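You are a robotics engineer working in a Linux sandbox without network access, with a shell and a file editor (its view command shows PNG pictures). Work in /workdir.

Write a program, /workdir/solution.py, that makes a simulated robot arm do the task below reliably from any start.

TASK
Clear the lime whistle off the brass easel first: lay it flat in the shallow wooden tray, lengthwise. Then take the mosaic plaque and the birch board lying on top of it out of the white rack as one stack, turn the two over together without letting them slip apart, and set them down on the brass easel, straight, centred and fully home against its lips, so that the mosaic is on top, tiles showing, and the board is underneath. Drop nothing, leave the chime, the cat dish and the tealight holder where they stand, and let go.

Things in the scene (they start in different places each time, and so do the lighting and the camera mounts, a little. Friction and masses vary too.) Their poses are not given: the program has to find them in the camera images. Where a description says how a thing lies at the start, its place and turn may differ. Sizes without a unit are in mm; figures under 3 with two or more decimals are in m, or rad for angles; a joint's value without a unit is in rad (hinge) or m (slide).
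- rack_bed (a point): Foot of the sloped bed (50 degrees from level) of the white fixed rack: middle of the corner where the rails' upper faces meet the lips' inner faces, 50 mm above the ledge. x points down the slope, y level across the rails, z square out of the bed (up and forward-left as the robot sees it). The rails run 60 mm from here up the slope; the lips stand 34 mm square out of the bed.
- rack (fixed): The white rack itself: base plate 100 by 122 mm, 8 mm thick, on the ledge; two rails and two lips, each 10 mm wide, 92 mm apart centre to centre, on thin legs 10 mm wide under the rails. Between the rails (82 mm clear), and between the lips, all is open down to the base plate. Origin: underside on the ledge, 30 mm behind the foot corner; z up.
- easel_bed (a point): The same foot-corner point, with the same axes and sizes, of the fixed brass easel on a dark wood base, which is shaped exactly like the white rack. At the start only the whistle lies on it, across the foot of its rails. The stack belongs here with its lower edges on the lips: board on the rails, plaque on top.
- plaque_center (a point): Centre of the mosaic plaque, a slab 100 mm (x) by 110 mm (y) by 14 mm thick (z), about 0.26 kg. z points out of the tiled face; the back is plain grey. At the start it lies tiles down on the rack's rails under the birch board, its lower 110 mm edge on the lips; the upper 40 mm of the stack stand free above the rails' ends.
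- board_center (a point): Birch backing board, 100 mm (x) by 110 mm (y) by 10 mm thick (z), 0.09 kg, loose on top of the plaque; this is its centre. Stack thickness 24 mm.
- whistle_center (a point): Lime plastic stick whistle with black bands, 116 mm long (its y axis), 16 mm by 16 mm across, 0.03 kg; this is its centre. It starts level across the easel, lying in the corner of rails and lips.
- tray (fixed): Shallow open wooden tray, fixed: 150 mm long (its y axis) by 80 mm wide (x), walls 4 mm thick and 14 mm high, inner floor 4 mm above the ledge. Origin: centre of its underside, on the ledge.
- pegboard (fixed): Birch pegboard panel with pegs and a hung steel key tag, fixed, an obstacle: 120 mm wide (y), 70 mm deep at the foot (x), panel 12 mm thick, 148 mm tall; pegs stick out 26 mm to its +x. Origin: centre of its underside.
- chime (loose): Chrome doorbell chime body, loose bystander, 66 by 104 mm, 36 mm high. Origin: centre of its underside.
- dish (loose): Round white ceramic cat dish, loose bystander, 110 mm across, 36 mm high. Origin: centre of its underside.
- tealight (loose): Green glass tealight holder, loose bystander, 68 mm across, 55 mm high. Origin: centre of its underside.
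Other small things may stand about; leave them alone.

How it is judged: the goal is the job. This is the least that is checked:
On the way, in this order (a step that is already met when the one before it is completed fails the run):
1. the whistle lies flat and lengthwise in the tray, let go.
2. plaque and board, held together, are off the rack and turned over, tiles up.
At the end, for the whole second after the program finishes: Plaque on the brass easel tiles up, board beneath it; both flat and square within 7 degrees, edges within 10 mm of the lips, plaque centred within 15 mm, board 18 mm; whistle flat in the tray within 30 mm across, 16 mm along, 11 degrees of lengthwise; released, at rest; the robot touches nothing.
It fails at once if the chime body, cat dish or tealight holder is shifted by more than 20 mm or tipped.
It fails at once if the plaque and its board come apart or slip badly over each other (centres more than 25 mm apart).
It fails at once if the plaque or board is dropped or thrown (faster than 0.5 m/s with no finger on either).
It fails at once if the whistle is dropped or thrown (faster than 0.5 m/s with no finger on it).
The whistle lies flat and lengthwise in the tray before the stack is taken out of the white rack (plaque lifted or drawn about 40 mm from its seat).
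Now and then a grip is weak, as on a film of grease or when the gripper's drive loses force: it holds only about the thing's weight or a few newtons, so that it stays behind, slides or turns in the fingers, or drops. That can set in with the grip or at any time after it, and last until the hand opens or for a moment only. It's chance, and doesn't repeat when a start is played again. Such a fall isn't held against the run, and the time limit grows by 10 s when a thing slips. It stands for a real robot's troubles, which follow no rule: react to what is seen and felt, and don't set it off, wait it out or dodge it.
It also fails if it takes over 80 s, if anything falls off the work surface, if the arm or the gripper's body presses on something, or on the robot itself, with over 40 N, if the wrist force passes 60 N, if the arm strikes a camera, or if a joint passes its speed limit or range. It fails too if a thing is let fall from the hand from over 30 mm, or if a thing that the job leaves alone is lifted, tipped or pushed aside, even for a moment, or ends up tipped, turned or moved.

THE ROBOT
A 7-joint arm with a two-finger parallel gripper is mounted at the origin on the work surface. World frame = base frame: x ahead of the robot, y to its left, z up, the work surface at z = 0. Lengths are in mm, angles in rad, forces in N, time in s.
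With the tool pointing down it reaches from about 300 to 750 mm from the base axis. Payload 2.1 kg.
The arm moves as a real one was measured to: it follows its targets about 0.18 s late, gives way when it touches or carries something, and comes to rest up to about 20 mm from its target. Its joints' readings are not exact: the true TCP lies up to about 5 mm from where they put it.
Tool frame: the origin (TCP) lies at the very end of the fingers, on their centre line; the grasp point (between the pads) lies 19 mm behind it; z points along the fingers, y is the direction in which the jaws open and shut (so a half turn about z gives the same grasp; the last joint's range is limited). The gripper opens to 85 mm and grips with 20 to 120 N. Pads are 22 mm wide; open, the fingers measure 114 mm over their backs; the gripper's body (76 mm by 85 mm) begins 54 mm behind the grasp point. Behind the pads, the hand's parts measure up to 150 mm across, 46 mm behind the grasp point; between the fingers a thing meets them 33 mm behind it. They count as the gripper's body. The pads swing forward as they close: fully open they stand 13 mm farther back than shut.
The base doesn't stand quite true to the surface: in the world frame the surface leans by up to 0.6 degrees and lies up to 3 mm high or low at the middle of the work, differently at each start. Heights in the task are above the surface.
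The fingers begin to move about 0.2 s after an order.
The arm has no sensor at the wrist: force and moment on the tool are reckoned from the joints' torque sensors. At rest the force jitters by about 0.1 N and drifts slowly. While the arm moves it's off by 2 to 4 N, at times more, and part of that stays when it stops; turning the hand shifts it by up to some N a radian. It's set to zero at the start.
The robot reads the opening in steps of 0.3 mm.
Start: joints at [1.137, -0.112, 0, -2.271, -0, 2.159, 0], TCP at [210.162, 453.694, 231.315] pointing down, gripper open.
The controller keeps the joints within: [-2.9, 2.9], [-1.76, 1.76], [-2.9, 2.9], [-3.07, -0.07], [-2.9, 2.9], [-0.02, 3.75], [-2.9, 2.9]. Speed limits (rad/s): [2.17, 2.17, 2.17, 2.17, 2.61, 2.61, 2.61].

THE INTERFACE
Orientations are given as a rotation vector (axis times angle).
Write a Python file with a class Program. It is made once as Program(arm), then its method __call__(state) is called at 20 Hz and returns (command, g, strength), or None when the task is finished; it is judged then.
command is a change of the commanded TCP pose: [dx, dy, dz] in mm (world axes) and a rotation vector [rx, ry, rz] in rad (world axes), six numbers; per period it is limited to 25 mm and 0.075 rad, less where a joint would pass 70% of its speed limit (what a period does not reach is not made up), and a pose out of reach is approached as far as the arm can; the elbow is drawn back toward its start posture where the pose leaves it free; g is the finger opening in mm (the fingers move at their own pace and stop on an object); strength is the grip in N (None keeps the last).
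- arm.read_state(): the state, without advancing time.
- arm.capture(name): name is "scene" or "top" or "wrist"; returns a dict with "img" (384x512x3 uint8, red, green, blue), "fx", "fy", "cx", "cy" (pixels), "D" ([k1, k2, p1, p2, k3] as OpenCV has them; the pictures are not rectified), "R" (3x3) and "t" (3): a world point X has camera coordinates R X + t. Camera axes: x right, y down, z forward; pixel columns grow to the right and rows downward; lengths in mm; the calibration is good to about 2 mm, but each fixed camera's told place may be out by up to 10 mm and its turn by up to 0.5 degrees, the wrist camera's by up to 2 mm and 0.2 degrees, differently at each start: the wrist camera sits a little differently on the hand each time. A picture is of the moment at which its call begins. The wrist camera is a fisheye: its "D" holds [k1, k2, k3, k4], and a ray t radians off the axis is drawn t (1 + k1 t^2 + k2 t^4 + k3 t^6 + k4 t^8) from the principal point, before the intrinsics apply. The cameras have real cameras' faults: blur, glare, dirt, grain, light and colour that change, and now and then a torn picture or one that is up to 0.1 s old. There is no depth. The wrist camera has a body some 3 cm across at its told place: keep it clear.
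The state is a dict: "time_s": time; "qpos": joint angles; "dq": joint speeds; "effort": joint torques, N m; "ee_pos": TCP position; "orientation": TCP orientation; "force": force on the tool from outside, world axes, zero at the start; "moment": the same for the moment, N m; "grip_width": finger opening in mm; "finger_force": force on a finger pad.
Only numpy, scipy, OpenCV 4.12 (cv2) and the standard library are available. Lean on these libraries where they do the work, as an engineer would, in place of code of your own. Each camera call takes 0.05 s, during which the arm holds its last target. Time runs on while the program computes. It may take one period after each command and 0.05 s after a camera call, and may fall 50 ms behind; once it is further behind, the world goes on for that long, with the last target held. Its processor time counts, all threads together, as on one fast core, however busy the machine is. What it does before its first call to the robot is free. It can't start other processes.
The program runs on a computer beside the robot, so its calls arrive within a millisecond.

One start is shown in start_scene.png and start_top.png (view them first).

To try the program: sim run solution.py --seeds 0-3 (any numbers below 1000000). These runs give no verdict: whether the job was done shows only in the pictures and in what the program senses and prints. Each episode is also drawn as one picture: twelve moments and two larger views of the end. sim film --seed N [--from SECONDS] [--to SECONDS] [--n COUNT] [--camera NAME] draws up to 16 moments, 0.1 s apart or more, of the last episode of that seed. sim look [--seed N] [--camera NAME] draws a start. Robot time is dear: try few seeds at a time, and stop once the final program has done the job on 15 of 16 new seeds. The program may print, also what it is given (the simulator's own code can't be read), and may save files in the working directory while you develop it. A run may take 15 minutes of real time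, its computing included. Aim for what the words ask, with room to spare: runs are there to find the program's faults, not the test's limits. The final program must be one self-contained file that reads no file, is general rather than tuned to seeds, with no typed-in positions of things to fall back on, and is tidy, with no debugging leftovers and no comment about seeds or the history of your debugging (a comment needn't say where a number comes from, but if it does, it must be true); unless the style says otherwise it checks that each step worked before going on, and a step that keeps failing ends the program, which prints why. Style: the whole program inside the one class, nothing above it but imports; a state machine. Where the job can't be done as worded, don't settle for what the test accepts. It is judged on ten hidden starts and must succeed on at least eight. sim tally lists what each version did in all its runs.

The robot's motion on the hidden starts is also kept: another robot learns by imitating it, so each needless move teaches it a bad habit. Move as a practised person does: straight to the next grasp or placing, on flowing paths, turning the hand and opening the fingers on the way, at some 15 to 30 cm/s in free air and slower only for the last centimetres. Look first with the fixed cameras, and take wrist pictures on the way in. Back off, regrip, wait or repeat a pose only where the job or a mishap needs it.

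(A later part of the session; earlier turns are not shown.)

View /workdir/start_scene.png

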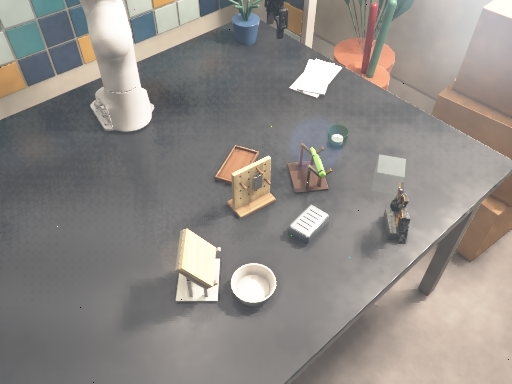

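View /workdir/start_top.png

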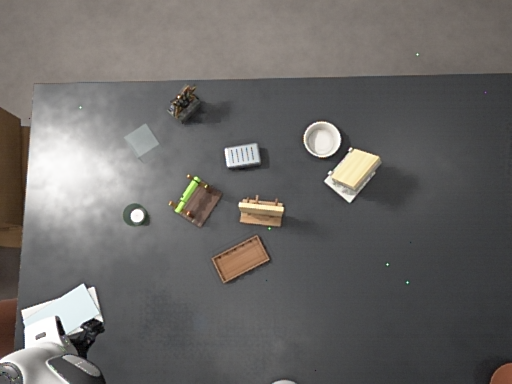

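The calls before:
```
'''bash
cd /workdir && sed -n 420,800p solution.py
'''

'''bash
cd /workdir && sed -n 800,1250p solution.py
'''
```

```text
        while len(self.history) > 1 and self.history[1][0] <= self.time - self.LAG:
            del self.history[0]
        self.error = self.servo @ self.difference(self.history[0][1], self.tool)
        if self.backlog < 1.5:
            self.bias += 3.0 * self.elapsed * self.error
        self.history.append((self.arm.read_state()["time_s"], self.reference))
        step = self.difference(self.nudged(self.reference, self.bias + 0.3 * self.error), self.sent)
        self.backlog = self.demand(step)
        step /= max(1.0, self.backlog)
        self.sent = self.nudged(self.sent, step)
        return step

    def demand(self, step):
        """A step's size as a share of what the arm takes in one period."""
        return max(np.linalg.norm(step[:3]) / 24.5, np.linalg.norm(step[3:]) / 0.074,
                   np.max(np.abs(self.to_joints @ step) / (0.66 * self.JOINT_SPEED * self.PERIOD)))

    def travel(self, goal, watch=None, load=()):
        """Move on a smooth path to a goal that may shift on the way. Returns what cut the move short, or None.

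        goal() gives the pose and the straight run into it; with None for the run, the whole move is straight.
        watch(gone, left) is called each period and may return True to pause, or a reason to stop.
        """
        planned, way_in = goal()
        poses, distance, times = self.route(self.reference, planned, self.way_out, way_in, load)
        self.way_out, self.servo = np.zeros(3), np.eye(6)
        clock, shift = 0.0, np.zeros(6)
        deadline = self.time + 2 * times[-1] + 3
        force_limit = max(self.FORCE_LIMIT, np.linalg.norm(self.force) + 5)

        def pose_at(t):
            index = np.interp(t, times, np.arange(len(times)))
            i = min(int(index), len(times) - 2)
            T = self.nudged(poses[i], (index - i) * self.difference(poses[i + 1], poses[i]))
            return self.nudged(T, shift * min(1.0, 2 * t / times[-1]))

        while clock < times[-1]:
            if np.linalg.norm(self.force) > force_limit:
                if way_in is not None:
                    back = pose_at(clock - 1.0)
                    self.reference = self.tool
                    yield from self.travel(lambda: (back, None))
                return "the hand ran into something"
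            if self.time > deadline:
                return "the arm does not follow its path"
            gone = np.interp(clock, times, distance)
            left = distance[-1] - gone
            verdict = watch(gone, left) if watch else None
            if isinstance(verdict, str):
                return verdict
            shift += 0.35 * (self.difference(goal()[0], planned) - shift)
            off_track = left < 70 and np.linalg.norm(self.error * [1, 1, 1, 100, 100, 100]) > 16
            if not verdict:
                demand = self.demand(self.difference(pose_at(clock + self.elapsed), pose_at(clock)))
                clock += self.elapsed / max(1.0, demand / 0.95) / (3 if off_track or self.backlog > 1.5 else 1)
            self.reference = pose_at(clock)
            yield
        self.reference = goal()[0]
        return None

    def settle(self):
        """Let the arm catch up with its reference."""
        deadline = self.time + 0.7
        while self.time < deadline and np.linalg.norm((self.tool - self.reference)[:3, 3]) > 3.5:
            yield

    def touch(self, direction, reach, force, preload):
        """Creep along a direction until something pushes back; ease off to a preload in mm. Returns whether it did."""
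        self.servo = np.eye(6)
        self.servo[:3, :3] -= np.outer(direction, direction)
        start, calm = self.reference, self.force
        gone, felt = 0.0, False
        while not felt and gone < reach + 2 * self.CREEP * self.LAG:
            gone += self.CREEP * self.elapsed
            self.reference = self.nudged(start, np.r_[min(gone, reach) * direction, 0, 0, 0])
            yield
            felt = (calm - self.force) @ direction > force
        self.servo = np.zeros((6, 6))
        ahead = (self.reference - self.tool)[:3, 3] @ direction
        self.reference = self.nudged(self.reference, np.r_[-max(ahead - preload, 0) * direction, 0, 0, 0])
        return felt

    def contact_watch(self):
        """A watch on the last stretch to a stand: a stack that has slid in the fingers meets the lips early."""
        calm = self.force

        def pushed_back(left):
            nonlocal calm
            if left > 45:
                calm = self.force
            elif (calm - self.force) @ (self.things[self.stand] @ self.bed)[:3, 0] > 9:
                self.reference = self.tool
                return "contact"
            return None

        return pushed_back

    def grip(self, thinnest, thickest):
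        """Shut the fingers, afresh if they press weakly. Returns whether they hold a thing of the right thickness."""
        yield from self.settle()
        opening = self.opening
        for _ in range(3):
            self.opening = 0.0
            deadline, widths = self.time + 1.3, []
            while self.time < deadline and self.width > thinnest:
                yield
                if self.width < thickest + 4:
                    self.servo = np.zeros((6, 6))
                    widths.append(self.width)
                if len(widths) > 2 and np.ptp(widths[-3:]) < 0.5 and (self.pinch > self.strength / 2 or len(widths) > 6):
                    break
            if not thinnest < self.width < thickest:
                break
            if self.pinch > self.strength / 2:
                return True
            yield from self.release(opening)
        return False

    def release(self, opening):
        self.opening = opening
        deadline = self.time + 1.2
        while self.time < deadline and self.width < opening - 5:
            yield

    # ------------------------------------------------------------------ paths

    def route(self, start, goal, way_out, way_in, load):
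        """Poses along the lowest arc that clears the fixed things, with their distances and times."""
        if way_in is None:
            points = np.linspace(start[:3, 3], goal[:3, 3], 40)
            distance = self.arc_length(points)
            poses = self.swing(start, goal, (self.rolls(start, goal)[0], 0), points, np.linspace(0, 1, 40))
            return poses, distance, self.timing(poses, distance, 2 * self.CREEP)
        if not way_out.any():
            way_in = way_in * min(1.0, 0.7 * np.linalg.norm((start - goal)[:3, 3]) / np.linalg.norm(way_in))
        turn = self.best_turn(start, goal, way_out, way_in, self.joints)[1]
        body = self.shape(self.hand_shape["boxes"] + list(load), 30.0) if load else self.hand_shape
        needed = {"pegboard": self.CLEARANCE}
        for name in ("rack", "easel"):
            visited = min(np.linalg.norm((T - self.things[name])[:2, 3]) for T in (start, goal)) < 60
            needed[name] = 10.0 if visited else self.CLEARANCE
        best = None
        for height in range(120, 331, 35):
            poses, distance = self.arc(start, goal, way_out, way_in, turn, height)
            free = (distance > np.linalg.norm(way_out)) & (distance < distance[-1] - np.linalg.norm(way_in))
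            lack = sum(max(0, room - self.clearance(poses[free][::4], body, self.obstacle(name)))
                       for name, room in needed.items()) if free.any() else 0
            if best is None or lack < best[0] - 3:
                best = lack, poses, distance
            if lack < 3:
                break
        _, poses, distance = best
        return poses, distance, self.timing(poses, distance, self.CREEP)

    def arc(self, start, goal, way_out, way_in, turn, height):
        """A spline from start to goal that rises toward a height; the hand turns between the straight runs."""
        a, b = start[:3, 3] + way_out, goal[:3, 3] + way_in
        middle = []
        if np.linalg.norm((b - a)[:2]) > 40:
            for share in (0.25, 0.75):
                # Bowed round the base, which keeps the arm from folding up.
                p = a + share * (b - a)
                radius = np.hypot(*a[:2]) + share * (np.hypot(*b[:2]) - np.hypot(*a[:2]))
                middle.append(np.r_[p[:2] * radius / np.hypot(*p[:2]), max(p[2], height)])
        leaving = [a - way_out / 2, a] if way_out.any() else []
        control = [start[:3, 3], *leaving, *middle, b, b - way_in / 2, goal[:3, 3]]
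        knots = np.r_[0, 0, 0, np.linspace(0, 1, len(control) - 2), 1, 1, 1]
        dense = BSpline(knots, np.array(control), 3)(np.linspace(0, 1, 400))
        length = self.arc_length(dense)
        distance = np.linspace(0, length[-1], 100)
        points = np.array([np.interp(distance, length, c) for c in dense.T]).T
        first, last = 0.65 * np.linalg.norm(way_out), length[-1] - 0.7 * np.linalg.norm(way_in)
        rate = np.clip(np.minimum(distance - first, last - distance) / (0.2 * max(last - first, 1)), 1e-6, 1)
        turned = np.cumsum(rate) - rate[0]
        return self.swing(start, goal, turn, points, turned / turned[-1]), distance

    @staticmethod
    def arc_length(points):
        return np.r_[0, np.cumsum(np.linalg.norm(np.diff(points, axis=0), axis=1) + 1e-6)]

    @staticmethod
    def rolls(start, goal):
        """The turn about the fingers' axis from start to goal: the short way round, then the long way."""
        M = start[:3, :3].T @ goal[:3, :3]
        short = np.arctan2(M[1, 0] - M[0, 1], M[0, 0] + M[1, 1])
        return [short, short - np.copysign(2 * np.pi, short)] if abs(short) > 2 else [short]

    @staticmethod
    def swing(start, goal, turn, points, progress):
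        """Poses at the points, turning from start to goal.

        turn: the roll about the fingers' axis, and a passing lean of the hand to one side of the arm's plane.
        """
        roll, lean = turn
        first, last = Rotation.from_matrix(start[:3, :3]), Rotation.from_matrix(goal[:3, :3])
        tilt = (first.inv() * last * Rotation.from_rotvec([0, 0, -roll])).as_rotvec()
        outward = points * [1, 1, 0] / np.hypot(*points.T[:2])[:, None]
        rotations = (Rotation.from_rotvec(outward * lean * np.sin(np.pi * progress)[:, None]) * first
                     * Rotation.from_rotvec(np.outer(progress, tilt))
                     * Rotation.from_rotvec(np.outer(progress, [0, 0, roll])))
        poses = np.tile(np.eye(4), (len(points), 1, 1))
        poses[:, :3, :3], poses[:, :3, 3] = rotations.as_matrix(), points
        return poses

    def timing(self, poses, distance, end_speed):
        """Times along a path: brisk in free air, eased in bends and turns, slow for the last centimetres."""
        ds = np.diff(distance)
        turns = Rotation.from_matrix(poses[:, :3, :3])
        turn_rate = (turns[1:] * turns[:-1].inv()).magnitude() / ds
        heading = np.diff(poses[:, :3, 3], axis=0) / ds[:, None]
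        bend = np.linalg.norm(np.gradient(heading, axis=0), axis=1) / ds
        left = distance[-1] - distance[1:]
        speed = np.min([np.full_like(ds, self.SPEED), self.TURN_SPEED / (turn_rate + 1e-9),
                        np.sqrt(1.5 * self.ACCELERATION / (bend + 1e-9)), end_speed + 2.2 * left], axis=0)
        speed[0] = min(speed[0], np.sqrt(self.ACCELERATION * ds[0] / 2))
        for i in range(1, len(speed)):
            speed[i] = min(speed[i], np.sqrt(speed[i - 1] ** 2 + 2 * self.ACCELERATION * ds[i]))
        for i in range(len(speed) - 2, -1, -1):
            speed[i] = min(speed[i], np.sqrt(speed[i + 1] ** 2 + 2 * self.ACCELERATION * ds[i]))
        return np.r_[0, np.cumsum(ds / speed)]

    def best_turn(self, start, goal, way_out, way_in, joints):
        """The cost, manner (see swing) and final joints of the best way to turn the hand during a move."""
        def rehearse(turn):
            poses, distance = self.arc(start, goal, way_out, way_in, turn, 160)
            times = self.timing(poses, distance, self.CREEP)
            q, travel, margin, singular = joints, np.zeros(7), np.full(7, np.inf), 0.0
            for i in np.searchsorted(times, np.arange(0.2, times[-1] + 0.6, 0.2)):
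                reached, J = self.kinematics(q)
                drift = -0.12 * q * [0, 0, 1, 0, 1, 0, 0]  # the controller's pull on the elbow
                step = self.inverse(J) @ (self.difference(poses[min(i, len(poses) - 1)], reached) - J @ drift) + drift
                step /= max(1.0, np.abs(step).max() / 0.4)
                q, travel = q + step, travel + np.abs(step)
                margin = np.min([margin, q - self.JOINT_LOW, self.JOINT_HIGH - q], axis=0)
                singular += max(0, 0.11 - np.linalg.svd(J.T * ([0.003] * 3 + [1] * 3), compute_uv=False)[-1])
            cost = np.linalg.norm(travel) + 15 * np.maximum(self.JOINT_MARGIN - margin, 0).sum() + 20 * singular
            cost += max(0, np.linalg.norm((self.kinematics(q)[0] - goal)[:3, 3]) - 5)
            return cost + abs(turn[1]), turn, q, singular

        best = min((rehearse((roll, 0.0)) for roll in self.rolls(start, goal)), key=lambda result: result[0])
        if best[3] > 0.03:
            best = min([best] + [rehearse((best[1][0], lean)) for lean in (0.3, -0.3)], key=lambda result: result[0])
        return best[:3]

    def kinematics(self, joints):
        """The TCP's pose and Jacobian."""
        frames, T = np.empty((7, 4, 4)), np.eye(4)
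        for i, ((a, d, alpha), c, s) in enumerate(zip(self.LINKS, np.cos(joints), np.sin(joints))):
            ca, sa = np.cos(alpha), np.sin(alpha)
            frames[i] = T = T @ [[c, -s, 0, a], [s * ca, c * ca, -sa, -sa * d], [s * sa, c * sa, ca, ca * d], [0, 0, 0, 1]]
        axes = frames[:, :3, 2]
        return T, np.hstack([np.cross(axes, T[:3, 3] - frames[:, :3, 3]), axes]).T

    @staticmethod
    def inverse(J):
        return J.T @ np.linalg.inv(J @ J.T + np.diag([200.0] * 3 + [2e-3] * 3))

    def obstacle(self, name):
        return self.things[name], self.hulls[name]

    def clearance(self, poses, body, obstacle):
        """Least distance between a body, at any of the poses, and a placed shape."""
        T, hull = obstacle
        relative = np.linalg.inv(T) @ poses
        gaps = []
        for moves, points, boxes in ((relative, body["points"], hull["boxes"]),
                                     (np.linalg.inv(relative), hull["points"], body["boxes"])):
            for B, half in boxes:
                M = np.linalg.inv(B) @ moves
                outside = np.maximum(np.abs(M[:, :3, :3] @ points.T + M[:, :3, 3:]) - half[:, None], 0)
                gaps.append((outside ** 2).sum(1).min())
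        return np.sqrt(min(gaps))

    # ------------------------------------------------------------------ watching

    def picture(self, camera, count=1):
        """A view ready for fitting, with the hand's pose and boxes at that moment."""
        reading = self.arm.read_state()
        views = [self.arm.capture(camera) for _ in range(count)]
        view = {key: np.asarray(value) for key, value in views[0].items()}
        if count > 1:
            view["img"] = np.median([v["img"] for v in views], axis=0)
        view["tool"] = self.pose(reading["ee_pos"], reading["orientation"])
        view["hand"] = self.placed(view["tool"], self.hand(self.width))
        self.last_picture = self.time
        return self.prepare(view)

    def tracker(self, name, model, load=(), also=None):
        """A watch for travel() that refines a fixed thing's pose from wrist pictures on the way in.

        It holds the hand off until two pictures agree. also(view) is given each picture too.
        """
        sightings, agreed, misses = [], False, 0

        def watch(gone, left):
            nonlocal agreed, misses
            hold_off = left < 60 and not agreed
            if not 12 < left < 190 or self.time < self.last_picture + 0.24:
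                return hold_off and left > 12
            view = self.picture("wrist")
            reach = (9, 9, 4, 0.05) if agreed else (22, 22, 5, 0.12)
            others = view["hand"] + self.placed(view["tool"], load)
            result = self.fit(view, self.models[model], self.things[name], (0, 1, 2, 5), reach, others)
            if result and result[1] > self.LEAST_SHARE:
                sightings.append(np.r_[result[0][:3, 3], self.yaw(result[0])])
                agreed = agreed or len(sightings) > 1 and np.linalg.norm(sightings[-1] - sightings[-2]) < 4
                x, y, z, yaw = np.median(sightings[-3:], axis=0)
                self.things[name] = self.pose((x, y, z), (0, 0, yaw))
            if also:
                also(view)
            misses += hold_off
            return f"the wrist camera does not find the {name}" if misses > 6 else hold_off

        return watch

    def rival(self, view, T, moves, turn, others):
        """Fit the stack near the pose T, then within a turn of each of some moves, a few in each period.

        Returns the fit near T, the best of the others, and how much more evidence that has.
        """
        model, axes = self.models["stack"], (0, 1, 2, 5)
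        near = best = self.fit(view, model, T, axes, (3, 2.5, 2.5, 0.03), others)
        if near is None:
            return None, None, 0
        for n, move in enumerate(moves):
            if n % 6 == 0:
                yield
            result = self.fit(view, model, T @ move, axes, (7, 5, 2, turn), others)
            if result and result[2] > best[2]:
                best = result
        return near, best, best[2] - near[2]

    def note_hold(self, view):
        """See how far to one side the board and the whole stack sit in the fingers."""
        T = view["tool"] @ self.held
        fits = [(self.fit(view, model, T, (0, 1, 2, 5), (1.5, 5, 2, 0.02), view["hand"]), model)
                for model in self.stacks]
        result, model = max(fits, key=lambda pair: pair[0][2] if pair[0] else -np.inf)
        if result and result[1] > self.LEAST_SHARE:
            self.models["stack"] = model
            self.held = self.held @ self.pose((np.linalg.inv(T) @ result[0])[:3, 3] * [0, 1, 0.5])
        self.first_held, self.doubts = self.held, []

    def check_hold(self, view):
        """Over a few periods: see whether the stack has slid or turned in the fingers, and if so, follow it.

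        A slip must show in two pictures running, and more clearly than in the first picture of the grasp.
        """
        pads = self.pose(self.apply(np.linalg.inv(self.held), np.array([0, 0, -19])))
        moves = [pads @ self.pose((slide, 0, 0), (0, 0, 0.14 * turn)) @ np.linalg.inv(pads)
                 for slide in (3, 18) for turn in range(-3, 4)] + [self.pose((slide, 0, 0)) for slide in (-10, 10, 30)]
        T = view["tool"] @ self.held
        _, best, gain = yield from self.rival(view, T, moves, 0.07, view["hand"])
        self.doubts.append(gain)
        if len(self.doubts) < 3 or min(self.doubts[-2:]) < max(4.5, self.doubts[0] + 3):
            return
        change = np.linalg.inv(T) @ best[0]
        held = self.held @ self.pose(change[:3, 3] * [1, 1, 0], (0, 0, self.yaw(change)))
        total = np.linalg.inv(self.first_held) @ held
        if -10 < total[0, 3] < 38 and abs(total[1, 3]) < 25 and abs(self.yaw(total)) < 0.55:
            self.held, self.slipped, self.strength = held, True, 120.0

    def measure_stack(self):
        """How far the stack lies from its seat (down the slope, sideways, turned), or None if it is not there whole."""
        view, stand = self.picture("wrist"), self.models["stand"]
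        result = self.fit(view, stand, self.things[self.stand], (0, 1, 2, 5), (7, 7, 3, 0.04),
                          view["hand"] + self.placed(self.seat(self.stand), self.models["stack"]["boxes"]))
        if result and result[1] > self.LEAST_SHARE:
            self.things[self.stand] = result[0]
        seat = self.seat(self.stand)
        # On both lips the stack lies square; it can only be turned much when it is off to one side.
        moves = [self.pose((0, y, 0)) for y in (-18, -12, -6, 6, 12, 18)]
        moves += [self.pose((0, y, 0), (0, 0, turn)) for y in (-18, 18) for turn in (-0.2, 0.2)]
        others = view["hand"] + self.placed(self.things[self.stand], stand["boxes"])
        near, best, gain = yield from self.rival(view, seat, moves, 0.03, others)
        result = best if gain > 2.5 else near
        if result is None or result[1] < self.LEAST_SHARE:
            return None
        alone = self.fit(view, self.models["plaque"], self.things[self.stand] @ self.stack_seat,
                         (0, 1, 2, 5), (3, 10, 1.5, 0.03), others)
        if alone and alone[1] > result[1] + 0.12:
```

```text
        if alone and alone[1] > result[1] + 0.12:
            return None
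        shift = np.linalg.inv(seat) @ result[0]
        return np.r_[shift[:2, 3], self.yaw(shift)]

    def lime_bars(self, view, height):
        """The narrow lime patches on the table, largest first, as (pose, length) on a level plane."""
        mask = (self.colour_maps(view)[0] > 0.6).astype(np.uint8)
        mask = cv2.medianBlur(mask, 3)
        _, labels, stats, _ = cv2.connectedComponentsWithStats(cv2.dilate(mask, np.ones((5, 5), np.uint8)))
        bars = []
        for label in 1 + np.argsort(-stats[1:, cv2.CC_STAT_AREA])[:4]:
            pixels = np.argwhere((labels == label) & (mask > 0))[:, ::-1]
            if len(pixels) < 25:
                continue
            points = self.unproject(view, pixels, height)[:, :2]
            direction = np.linalg.eigh(np.cov(points.T))[1][:, 1]
            across = np.array([direction[1], -direction[0]])
            (x0, y0), (x1, y1) = np.percentile(points @ np.c_[across, direction], [0.5, 99.5], axis=0)
            centre = across * (x0 + x1) / 2 + direction * (y0 + y1) / 2
            if x1 - x0 < 40 and 25 < y1 - y0 < 145 and 250 < np.hypot(*centre) < 800:
                bars.append((self.pose((*centre, height), (0, 0, np.arctan2(across[1], across[0]))), y1 - y0))
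        return bars

    def whistle_in_tray(self, view, slack=0):
        """Whether the whistle lies lengthwise, near the middle of the tray."""
        T = self.spot_whistle(view, self.things["tray"][2, 3] + 15)
        if T is None and self.whistle_laid is not None and not slack:
            T = self.whistle_outline(view, self.whistle_laid, 8)
        if T is None:
            return False
        T = np.linalg.inv(self.things["tray"]) @ T
        return bool(abs(T[0, 1]) < 0.13 and abs(T[0, 3]) < 16 + slack and abs(T[1, 3]) < 11 + slack)

    def whistle_outline(self, view, T, reach):
        """The whistle's pose near T by its edges alone, for when glare bleaches its colour."""
        result = self.fit(view, self.models["whistle"], T, (0, 1, 5), (reach, reach, 0.1), view["hand"], np.eye(3))
        return result[0] if result and result[1] > 0.47 else None

    def spot_whistle(self, view, height):
        """The pose of a whistle lying level at a height, if all of it shows."""
        return next((T for T, length in self.lime_bars(view, height) if length > 95), None)

    def spot_fallen_whistle(self, view):
        """The pose of a whistle lying on the table, the tray or a stand's base plate."""
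        table = (self.things["easel"][2, 3] + self.things["tray"][2, 3]) / 2
        T = self.spot_whistle(view, table + 10)
        if T is None:
            return None
        along = np.arange(-57.5, 58, 2.5)
        points, support = self.apply(T, np.outer(along, [0, 1, 0])), np.zeros(len(along))
        for name in self.YAW_RANGES:
            for B, half in self.models[name]["boxes"]:
                inside = np.abs(self.apply(np.linalg.inv(self.things[name] @ B), points))[:, :2] < half[:2] + 1
                if B[2, 3] + half[2] < 15:
                    support = np.maximum(support, inside.all(1) * (B[2, 3] + half[2]))
        # Its middle rests on the highest line between a support to one side and one to the other.
        (a, ha), (b, hb) = ((np.abs(along[side]), support[side]) for side in (along < 0, along > 0))
        rest = np.max((np.outer(ha, b) + np.outer(a, hb)) / np.add.outer(a, b))
        raised = self.spot_whistle(view, table + rest + 10)
        return self.nudged(T if raised is None else raised, np.array([0, 0, -2, 0, 0, 0]))

    def follow_whistle(self, gone, left):
        """A watch for travel() that refines a fallen whistle's pose on the way in."""
        if 45 < left < 200 and self.time > self.last_picture + 0.2:
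            view, old = self.picture("wrist"), self.things["whistle"]
            T = self.spot_fallen_whistle(view)
            if T is None:
                T = self.whistle_outline(view, old, 16)
            if T is not None and np.linalg.norm((T - old)[:3, 3]) < 45:
                self.things["whistle"] = T @ self.pose(rotvec=(0, 0, np.pi * (T[:3, 1] @ old[:3, 1] < 0)))

    # ------------------------------------------------------------------ models

    @staticmethod
    def pose(position=(0, 0, 0), rotvec=(0, 0, 0)):
        T = np.eye(4)
        T[:3, :3] = cv2.Rodrigues(np.array(rotvec, float))[0]
        T[:3, 3] = position
        return T

    @staticmethod
    def apply(T, points):
        return points @ T[:3, :3].T + T[:3, 3]

    @staticmethod
    def yaw(T):
        return np.arctan2(T[1, 0], T[0, 0])

    def box(self, x, y, z, frame=None):
        """A box given by its extents in a frame, as (pose of its centre, half sizes)."""
        lo, hi = np.sort([x, y, z]).T
        T = self.pose((lo + hi) / 2)
        return T if frame is None else frame @ T, (hi - lo) / 2

    @staticmethod
    def placed(T, boxes):
        return [(T @ B, half) for B, half in boxes]

    def shape(self, boxes, spacing=5.0):
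        """Boxes with points along their edges, each with its direction and its two faces' normals."""
        rows = []
        for T, half in boxes:
            for k, a, b in itertools.product(range(3), (-1, 1), (-1, 1)):
                i, j = (k + 1) % 3, (k + 2) % 3
                n = max(1, round(2 * half[k] / spacing))
                base = T[:3, 3] + a * half[i] * T[:3, i] + b * half[j] * T[:3, j]
                for s in ((np.arange(n) + 0.5) * 2 / n - 1) * half[k]:
                    rows.append([base + s * T[:3, k], T[:3, k], a * T[:3, i], b * T[:3, j]])
        points, along, face_a, face_b = np.array(rows).transpose(1, 0, 2)
        return dict(boxes=boxes, points=points, along=along, face_a=face_a, face_b=face_b)

    def hand(self, width):
        """The gripper as boxes in the tool frame: body, linkage and fingers."""
        span = 62 + 0.15 * width
        fingers = [self.box((-12, 12), (s * width / 2, s * (width / 2 + 16)), (-60, 0)) for s in (1, -1)]
        return [self.box((-38, 38), (-43, 43), (-175, -73)), self.box((-20, 20), (-50, 50), (-105, -52)),
                self.box((-15, 15), (-span, span), (-92, -52)), *fingers]

    def build_models(self):
        box = self.box
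        bed = self.bed = self.pose((30, 0, 50), (0, np.radians(50), 0))
        stand = [box((-45, 55), (-61, 61), (0, 8))]
        for y in ((-51, -41), (41, 51)):
            stand += [box((-60, 0), y, (-6, 0), bed), box((0, 6), y, (-6, 34), bed),
                      box((-13, -5), y, (8, 80)), box((22, 30), y, (8, 44))]
        # The board may lie a little to one side of the plaque.
        self.stacks = [self.shape([box((-50, 50), (-55 - y / 2, 55 - y / 2), (-12, 2)),
                                   box((-50, 50), (-55 + y / 2, 55 + y / 2), (2, 12))], 4.0) for y in (0, -3, 3)]
        stack = self.stacks[0]["boxes"]
        whistle = [box((-7.5, 7.5), (-58, 22), (-7.5, 7.5)), box((-7.5, 7.5), (22, 58), (-7.5, 1.5))]
        self.stack_seat = bed @ self.pose((-50, 0, 12))
        self.whistle_seat = bed @ self.pose((-8, 0, 8))
        tray = [box((-40, 40), (-75, 75), (0, 4)),
                box((-40, -36), (-75, 75), (0, 14)), box((36, 40), (-75, 75), (0, 14)),
                box((-40, 40), (-75, -71), (0, 14)), box((-40, 40), (71, 75), (0, 14))]
        pegboard = [box((-35, 35), (-60, 60), (0, 10)), box((-6, 6), (-60, 60), (10, 148))]
        self.models = {
            "easel": self.shape(stand + self.placed(self.whistle_seat, whistle)),
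            "rack": self.shape(stand + self.placed(self.stack_seat, stack)),
            "tray": self.shape(tray), "pegboard": self.shape(pegboard),
            "stand": self.shape(stand), "stack": self.stacks[0], "plaque": self.shape(stack[:1], 4.0),
            "whistle": self.shape(whistle)}
        self.sketches = {name: self.shape(self.models[name]["boxes"], 16.0) for name in (*self.YAW_RANGES, "stand")}
        frame = [box((-45, 55), (-61, 61), (0, 45)), box((-60, 6), (-51, 51), (-12, 0), bed),
                 box((0, 6), (-51, 51), (0, 34), bed)]
        self.hulls = {
            "easel": self.shape(frame, 25.0),
            "rack": self.shape(frame + [box((-100, 0), (-55, 55), (0, 24), bed)], 25.0),
            "pegboard": self.shape(pegboard + [box((6, 32), (-52, 52), (60, 138))], 20.0)}
        camera, flange = box((-100, -38), (-4, 33), (-165, -124)), box((-50, 50), (-50, 50), (-300, -175))
        self.hand_shape = self.shape(self.hand(self.STACK_OPENING) + [camera, flange], 30.0)
        # Rows of (x, y, z, colour map, weight): where each thing should, or should not, show a colour.
        lime, red, yellow = range(3)
        on_whistle = self.apply(self.whistle_seat, np.outer([-45, -30, -15, 0, 15, 40], [0, 1, 0]))
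        on_board = self.apply(self.stack_seat, np.array(list(itertools.product((-30, 30), (-35, 0, 35), (12,)))))
        self.paint = {
            "easel": [(*p, lime, 0.025) for p in on_whistle],
            "rack": [(*p, yellow, 0.012) for p in on_board] + [(*p, lime, -0.025) for p in on_whistle],
            "tray": [(x, y, 6, red, 0.015) for x in (-25, 25) for y in (-60, -20, 20, 60)],
            "pegboard": [(0, y, z, yellow, 0.012) for y in (-45, 0, 45) for z in (20, 130)]}
        self.paint = {name: np.array(rows) for name, rows in self.paint.items()}

    # ------------------------------------------------------------------ cameras

    @staticmethod
    def eye(view):
        return -view["R"].T @ view["t"]

    @staticmethod
    def project(view, points):
        p = points @ view["R"].T + view["t"]
        r = np.hypot(p[..., 0], p[..., 1]) + 1e-9
        D = view["D"]
        if len(D) == 4:
            t = np.arctan2(r, p[..., 2])
            scale = t * np.polyval([D[3], D[2], D[1], D[0], 1], t * t) / r
        else:
            depth = np.maximum(p[..., 2], 1.0)
            scale = np.polyval([D[4], D[1], D[0], 1], (r / depth) ** 2) / depth
        return p[..., :2] * scale[..., None] * [view["fx"], view["fy"]] + [view["cx"], view["cy"]]

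    def unproject(self, view, pixels, height):
        """Where the pixels' rays meet a level plane."""
        K = np.array([[view["fx"], 0, view["cx"]], [0, view["fy"], view["cy"]], [0, 0, 1]])
        undistort = cv2.fisheye.undistortPoints if len(view["D"]) == 4 else cv2.undistortPoints
        flat = undistort(np.ascontiguousarray(pixels[:, None], float), K, view["D"])[:, 0]
        rays, eye = np.c_[flat, np.ones(len(flat))] @ view["R"], self.eye(view)
        return eye + rays * ((height - eye[2]) / np.minimum(rays[:, 2:], -0.05))

    @staticmethod
    def hidden(points, eye, boxes):
        """Which points have a box between them and the eye."""
        T = np.array([B for B, _ in boxes])
        half = np.array([h for _, h in boxes])[:, None] - 0.2
        start = (points - T[:, None, :3, 3]) @ T[:, :3, :3]
        ray = (eye - points) @ T[:, :3, :3] + 1e-9
        a, b = (-half - start) / ray, (half - start) / ray
        enter, leave = np.minimum(a, b).max(2), np.maximum(a, b).min(2)
        return ((enter < leave) & (leave > 0) & (enter < 1)).any(0)

    def visible_edges(self, view, model, T, others=()):
        """The model's edge points that the view sees: world points, pixels and image normals."""
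        eye = self.apply(np.linalg.inv(T), self.eye(view))
        sight = eye - model["points"]
        facing_a, facing_b = (sight * model["face_a"]).sum(1) > 0, (sight * model["face_b"]).sum(1) > 0
        index = np.flatnonzero(facing_a | facing_b)
        boxes = model["boxes"] + self.placed(np.linalg.inv(T), others)
        index = index[~self.hidden(model["points"][index], eye, boxes)]
        outward = (model["face_a"] + model["face_b"])[index]
        points = self.apply(T, model["points"][index])
        pixels = self.project(view, points)
        tangent = self.project(view, points + model["along"][index] @ T[:3, :3].T) - pixels
        length = np.linalg.norm(tangent, axis=1)
        normals = tangent[:, ::-1] * [-1, 1] / (length[:, None] + 1e-9)
        # Edges seen end-on count little, creases less than outlines.
        weight = length * np.where(facing_a[index] & facing_b[index], 0.5, 1.0)
        return points, pixels, normals, weight

    @staticmethod
    def prepare(view):
        """Add the picture's gradients, in lightness and two colour axes, scaled by their grain."""
        img = cv2.GaussianBlur(np.sqrt(view["img"].astype(np.float32) + 10), (0, 0), 0.7)
        img = cv2.transform(img, np.array([[.3, .5, .2], [.7, 0, -.7], [-.4, .8, -.4]], np.float32))
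        gx, gy = (cv2.Sobel(img, -1, dx, 1 - dx, scale=1 / 8) for dx in (1, 0))
        middle = np.s_[100:290:3, 120:400:3]
        faintest = 0.014 * np.median(img[middle][..., 0])
        if np.median(np.abs(gy[middle][..., 1])) > 0.4 * faintest:
            gx, gy = cv2.GaussianBlur(gx, (0, 0), 0.9), cv2.GaussianBlur(gy, (0, 0), 0.9)
        grain = np.median(np.abs(gy[middle]), axis=(0, 1))
        gain = np.diag(1 / np.hypot(4 * grain, faintest)).astype(np.float32)
        view["gx"], view["gy"] = cv2.transform(gx, gain), cv2.transform(gy, gain)
        return view

    @staticmethod
    def edge_strength(gx, gy, nx, ny):
        """0..1: how much of an edge with the normal (nx, ny) there is."""
        ones = np.ones(3, np.float32)
        across = (gx * nx + gy * ny) ** 2 @ ones
        along = (gx * ny - gy * nx) ** 2 @ ones
        return across / (across + 4 * along + 1 + np.sqrt(across))

    @staticmethod
    def colour_maps(view):
        """0..1 maps of how lime, how red and how yellow each pixel is against the table."""
        img = cv2.GaussianBlur(np.sqrt(view["img"].astype(np.float32) + 10), (0, 0), 1.0)
        img /= np.median(img[100:290:3, 120:400:3] / img[100:290:3, 120:400:3].mean(2, keepdims=True), axis=(0, 1))
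        r, g, b = cv2.split(img)
        lime = np.min([1.5 * (g - r), (g - b) / 2.5, r - b], axis=0)
        return [np.clip(m, 0, 1) for m in (lime, (r - g) / 1.2, (r - b) / 1.5)]

    def feature_maps(self, view):
        """Edge strength for eight directions, less its local mean, then the colour maps."""
        maps = []
        for a in np.arange(8, dtype=np.float32) * np.float32(np.pi / 8):
            strength = self.edge_strength(view["gx"], view["gy"], np.cos(a), np.sin(a))
            maps.append(cv2.GaussianBlur(strength, (0, 0), 1.0) - 0.7 * cv2.blur(strength, (11, 11)))
        return maps + self.colour_maps(view)

    def score_grid(self, view, maps, name, xs, ys, yaws):
        """How well a thing's edges and colours match the view when it stands at each (yaw, x, y)."""
        scores = np.zeros((len(yaws), len(xs), len(ys)), np.float32)
        K = np.array([[view["fx"], 0, view["cx"]], [0, view["fy"], view["cy"]], [0, 0, 1]])
        paint = self.paint[name]
        for columns in np.array_split(np.arange(len(ys)), 3):
            centre = np.array([xs.mean(), ys[columns].mean(), 0])
            corner = np.array([xs[0], ys[columns[0]], 0]) - centre
            for k, yaw in enumerate(yaws):
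                T = self.pose(centre, (0, 0, yaw))
                points, _, normals, weight = self.visible_edges(view, self.sketches[name], T)
                layers = np.round(np.arctan2(normals[:, 1], normals[:, 0]) * 8 / np.pi).astype(int) % 8
                points = np.vstack([points, self.apply(T, paint[:, :3])])
                layers = np.r_[layers, 8 + paint[:, 3].astype(int)]
                weight = np.r_[weight / weight.sum(), paint[:, 4]]
                # Sliding over the table moves each model point through the picture by a homography.
                H = np.empty((len(points), 3, 3))
                H[:, :, :2] = K @ view["R"][:, [1, 0]] * (xs[1] - xs[0])
                H[:, :, 2] = ((points + corner) @ view["R"].T + view["t"]) @ K.T
                total = np.zeros((len(xs), len(columns)), np.float32)
                for h, layer, w in zip(H, layers, weight):
                    part = cv2.warpPerspective(maps[layer], h, total.shape[::-1],
                                               flags=cv2.WARP_INVERSE_MAP | cv2.INTER_NEAREST)
                    cv2.scaleAdd(part, w, total, total)
                scores[k][:, columns] = total
        return scores

    def find_things(self, views):
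        """Poses and match scores of the fixed things, from the top and the scene camera's views."""
        xs, ys = np.arange(280, 800, 7.0), np.arange(-520, 520, 7.0)
        maps = [self.feature_maps(view) for view in views]
        options = []
        for name, (low, high) in self.YAW_RANGES.items():
            yaws = np.radians(np.arange(low, high + 1, 10))
            grids = [self.score_grid(view, m, name, xs, ys, yaws) for view, m in zip(views, maps)]
            # The two cameras' calibrations disagree by up to a few cells.
            total = grids[0] + ndimage.maximum_filter(grids[1], (1, 7, 7))
            options.append([])
            for _ in range(4):
                k, i, j = np.unravel_index(total.argmax(), total.shape)
                options[-1].append((total[k, i, j], xs[i], ys[j], yaws[k]))
                total[:, max(i - 9, 0):i + 10, max(j - 9, 0):j + 10] = -1
        layouts = np.array(list(itertools.product(*options)))
        merit = [layout[:, 0].sum() - (pdist(layout[:, 1:3]) < 100).sum() for layout in layouts]
        found = {}
        for name, (score, x, y, yaw) in zip(self.YAW_RANGES, layouts[np.argmax(merit)]):
            T = self.pose((x, y, 0), (0, 0, yaw))
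            fits = [self.fit(view, self.models[name], T, (0, 1, 5), (reach, reach, 0.12))
                    for view, reach in zip(views, (10, 24))]
            changes = [(self.difference(f[0], T), f[1] ** 2) for f in fits if f]
            if changes:
                T = self.nudged(T, np.average([c for c, _ in changes], 0, [w for _, w in changes]))
            found[name] = T, score
        return found

    @staticmethod
    def difference(A, B):
        """Shift and turn, in world axes, that take the pose B to A."""
        return np.r_[A[:3, 3] - B[:3, 3], cv2.Rodrigues(A[:3, :3] @ B[:3, :3].T)[0].ravel()]

    def fit(self, view, model, T, axes, reach, others=(), frame=None):
        """Match the model's edges to a picture by moving it from the pose T.

        axes: which of the frame's (x, y, z, rx, ry, rz) may change; reach: how far each is expected to.
        Returns the pose, the share of edge found and the evidence (edge found less edge missed), or None.
        """
        reach = np.array(reach, float)
        basis = T[:3, :3] if frame is None else frame
        moved = np.zeros(len(axes))
        for coarse in (True, False):
            points, pixels, normals, weight = self.visible_edges(view, model, T, others)
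            keep = (np.abs(pixels - [256, 192]) < [250, 186]).all(1) & (np.hypot(*(pixels - [view["cx"], view["cy"]]).T) < (235 if len(view["D"]) == 4 else 400))
            if keep.sum() < 25:
                return None
            points, pixels, normals, weight = points[keep], pixels[keep], normals[keep], weight[keep]
            shifts = [basis[:, a] if a < 3 else np.cross(basis[:, a - 3], points - T[:3, 3]) * 0.01 for a in axes]
            J = np.array([((self.project(view, points + s) - pixels) * normals).sum(1) for s in shifts]).T
            J[:, np.array(axes) >= 3] *= 100
            span = int(min(np.abs(J * reach).sum(1).max() + 3, 40)) if coarse else 5
            offsets = np.arange(-span, span + 0.1, 0.5)
            where = (pixels[:, None] + offsets[:, None] * normals[:, None]).astype(np.float32)
            gx, gy = (cv2.remap(view[g], where, None, cv2.INTER_LINEAR) for g in ("gx", "gy"))
            nx, ny = normals.T.astype(np.float32)[..., None, None]
            strength = self.edge_strength(gx, gy, nx, ny)
            if coarse:
                delta = self.search(strength, J, weight, reach, span)
            else:
                delta = np.zeros(len(axes))
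            for sigma in (1.5, 1.2, 1.0, 0.8):
                near = np.exp(-0.5 * ((offsets - (J @ delta)[:, None]) / sigma) ** 2)
                pull = strength ** 3 * near
                mass = pull.sum(1) + 1e-9
                found = pull @ offsets / mass
                trust = weight / weight.max() * mass / (mass + 0.1)
                info = (J.T * trust) @ J * 0.1
                prior = 1 / reach ** 2
                delta = np.linalg.solve(info + np.diag(prior), (J.T * trust) @ found * 0.1 - prior * moved)
            moved += delta
            full = np.zeros(6)
            full[list(axes)] = delta
            T = self.nudged(T, np.r_[basis @ full[:3], basis @ full[3:]])
        shown = (strength * near).max(1)
        return T, weight @ shown / weight.sum(), weight @ (shown - 0.4)

    @staticmethod
    def search(strength, J, weight, reach, span):
        """Best of a grid of small motions, given each edge point's strength along its normal."""
        smooth = cv2.GaussianBlur(strength, (9, 1), 1.8)
        rate = np.sqrt(weight @ J ** 2 / weight.sum())
        counts = np.maximum(np.round(reach * rate / 1.1), 0)
        counts = np.floor(counts * min(1, (4000 / np.prod(2 * counts + 1)) ** (1 / len(reach))) + 0.5).astype(int)
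        grid = np.array(np.meshgrid(*[np.linspace(-r, r, 2 * n + 1) if n else [0.] for r, n in zip(reach, counts)]))
        grid = grid.reshape(len(reach), -1)
        some = slice(None, None, 1 + len(J) // 200)
        columns = ((J[some] * 2).astype(np.float32) @ grid.astype(np.float32) + (2 * span + 0.5)).astype(np.int32)
        values = np.take_along_axis(smooth[some], columns.clip(0, smooth.shape[1] - 1), axis=1)
        score = weight[some].astype(np.float32) @ values / weight[some].sum()
        return grid[:, np.argmax(score - 0.01 * ((grid.T / reach) ** 2).sum(1))]

    def nudged(self, T, change):
        """The pose moved by a shift and a turn about its own origin, both in world axes."""
        out = self.pose(T[:3, 3] + change[:3], change[3:])
        out[:3, :3] = out[:3, :3] @ T[:3, :3]
        return out
```

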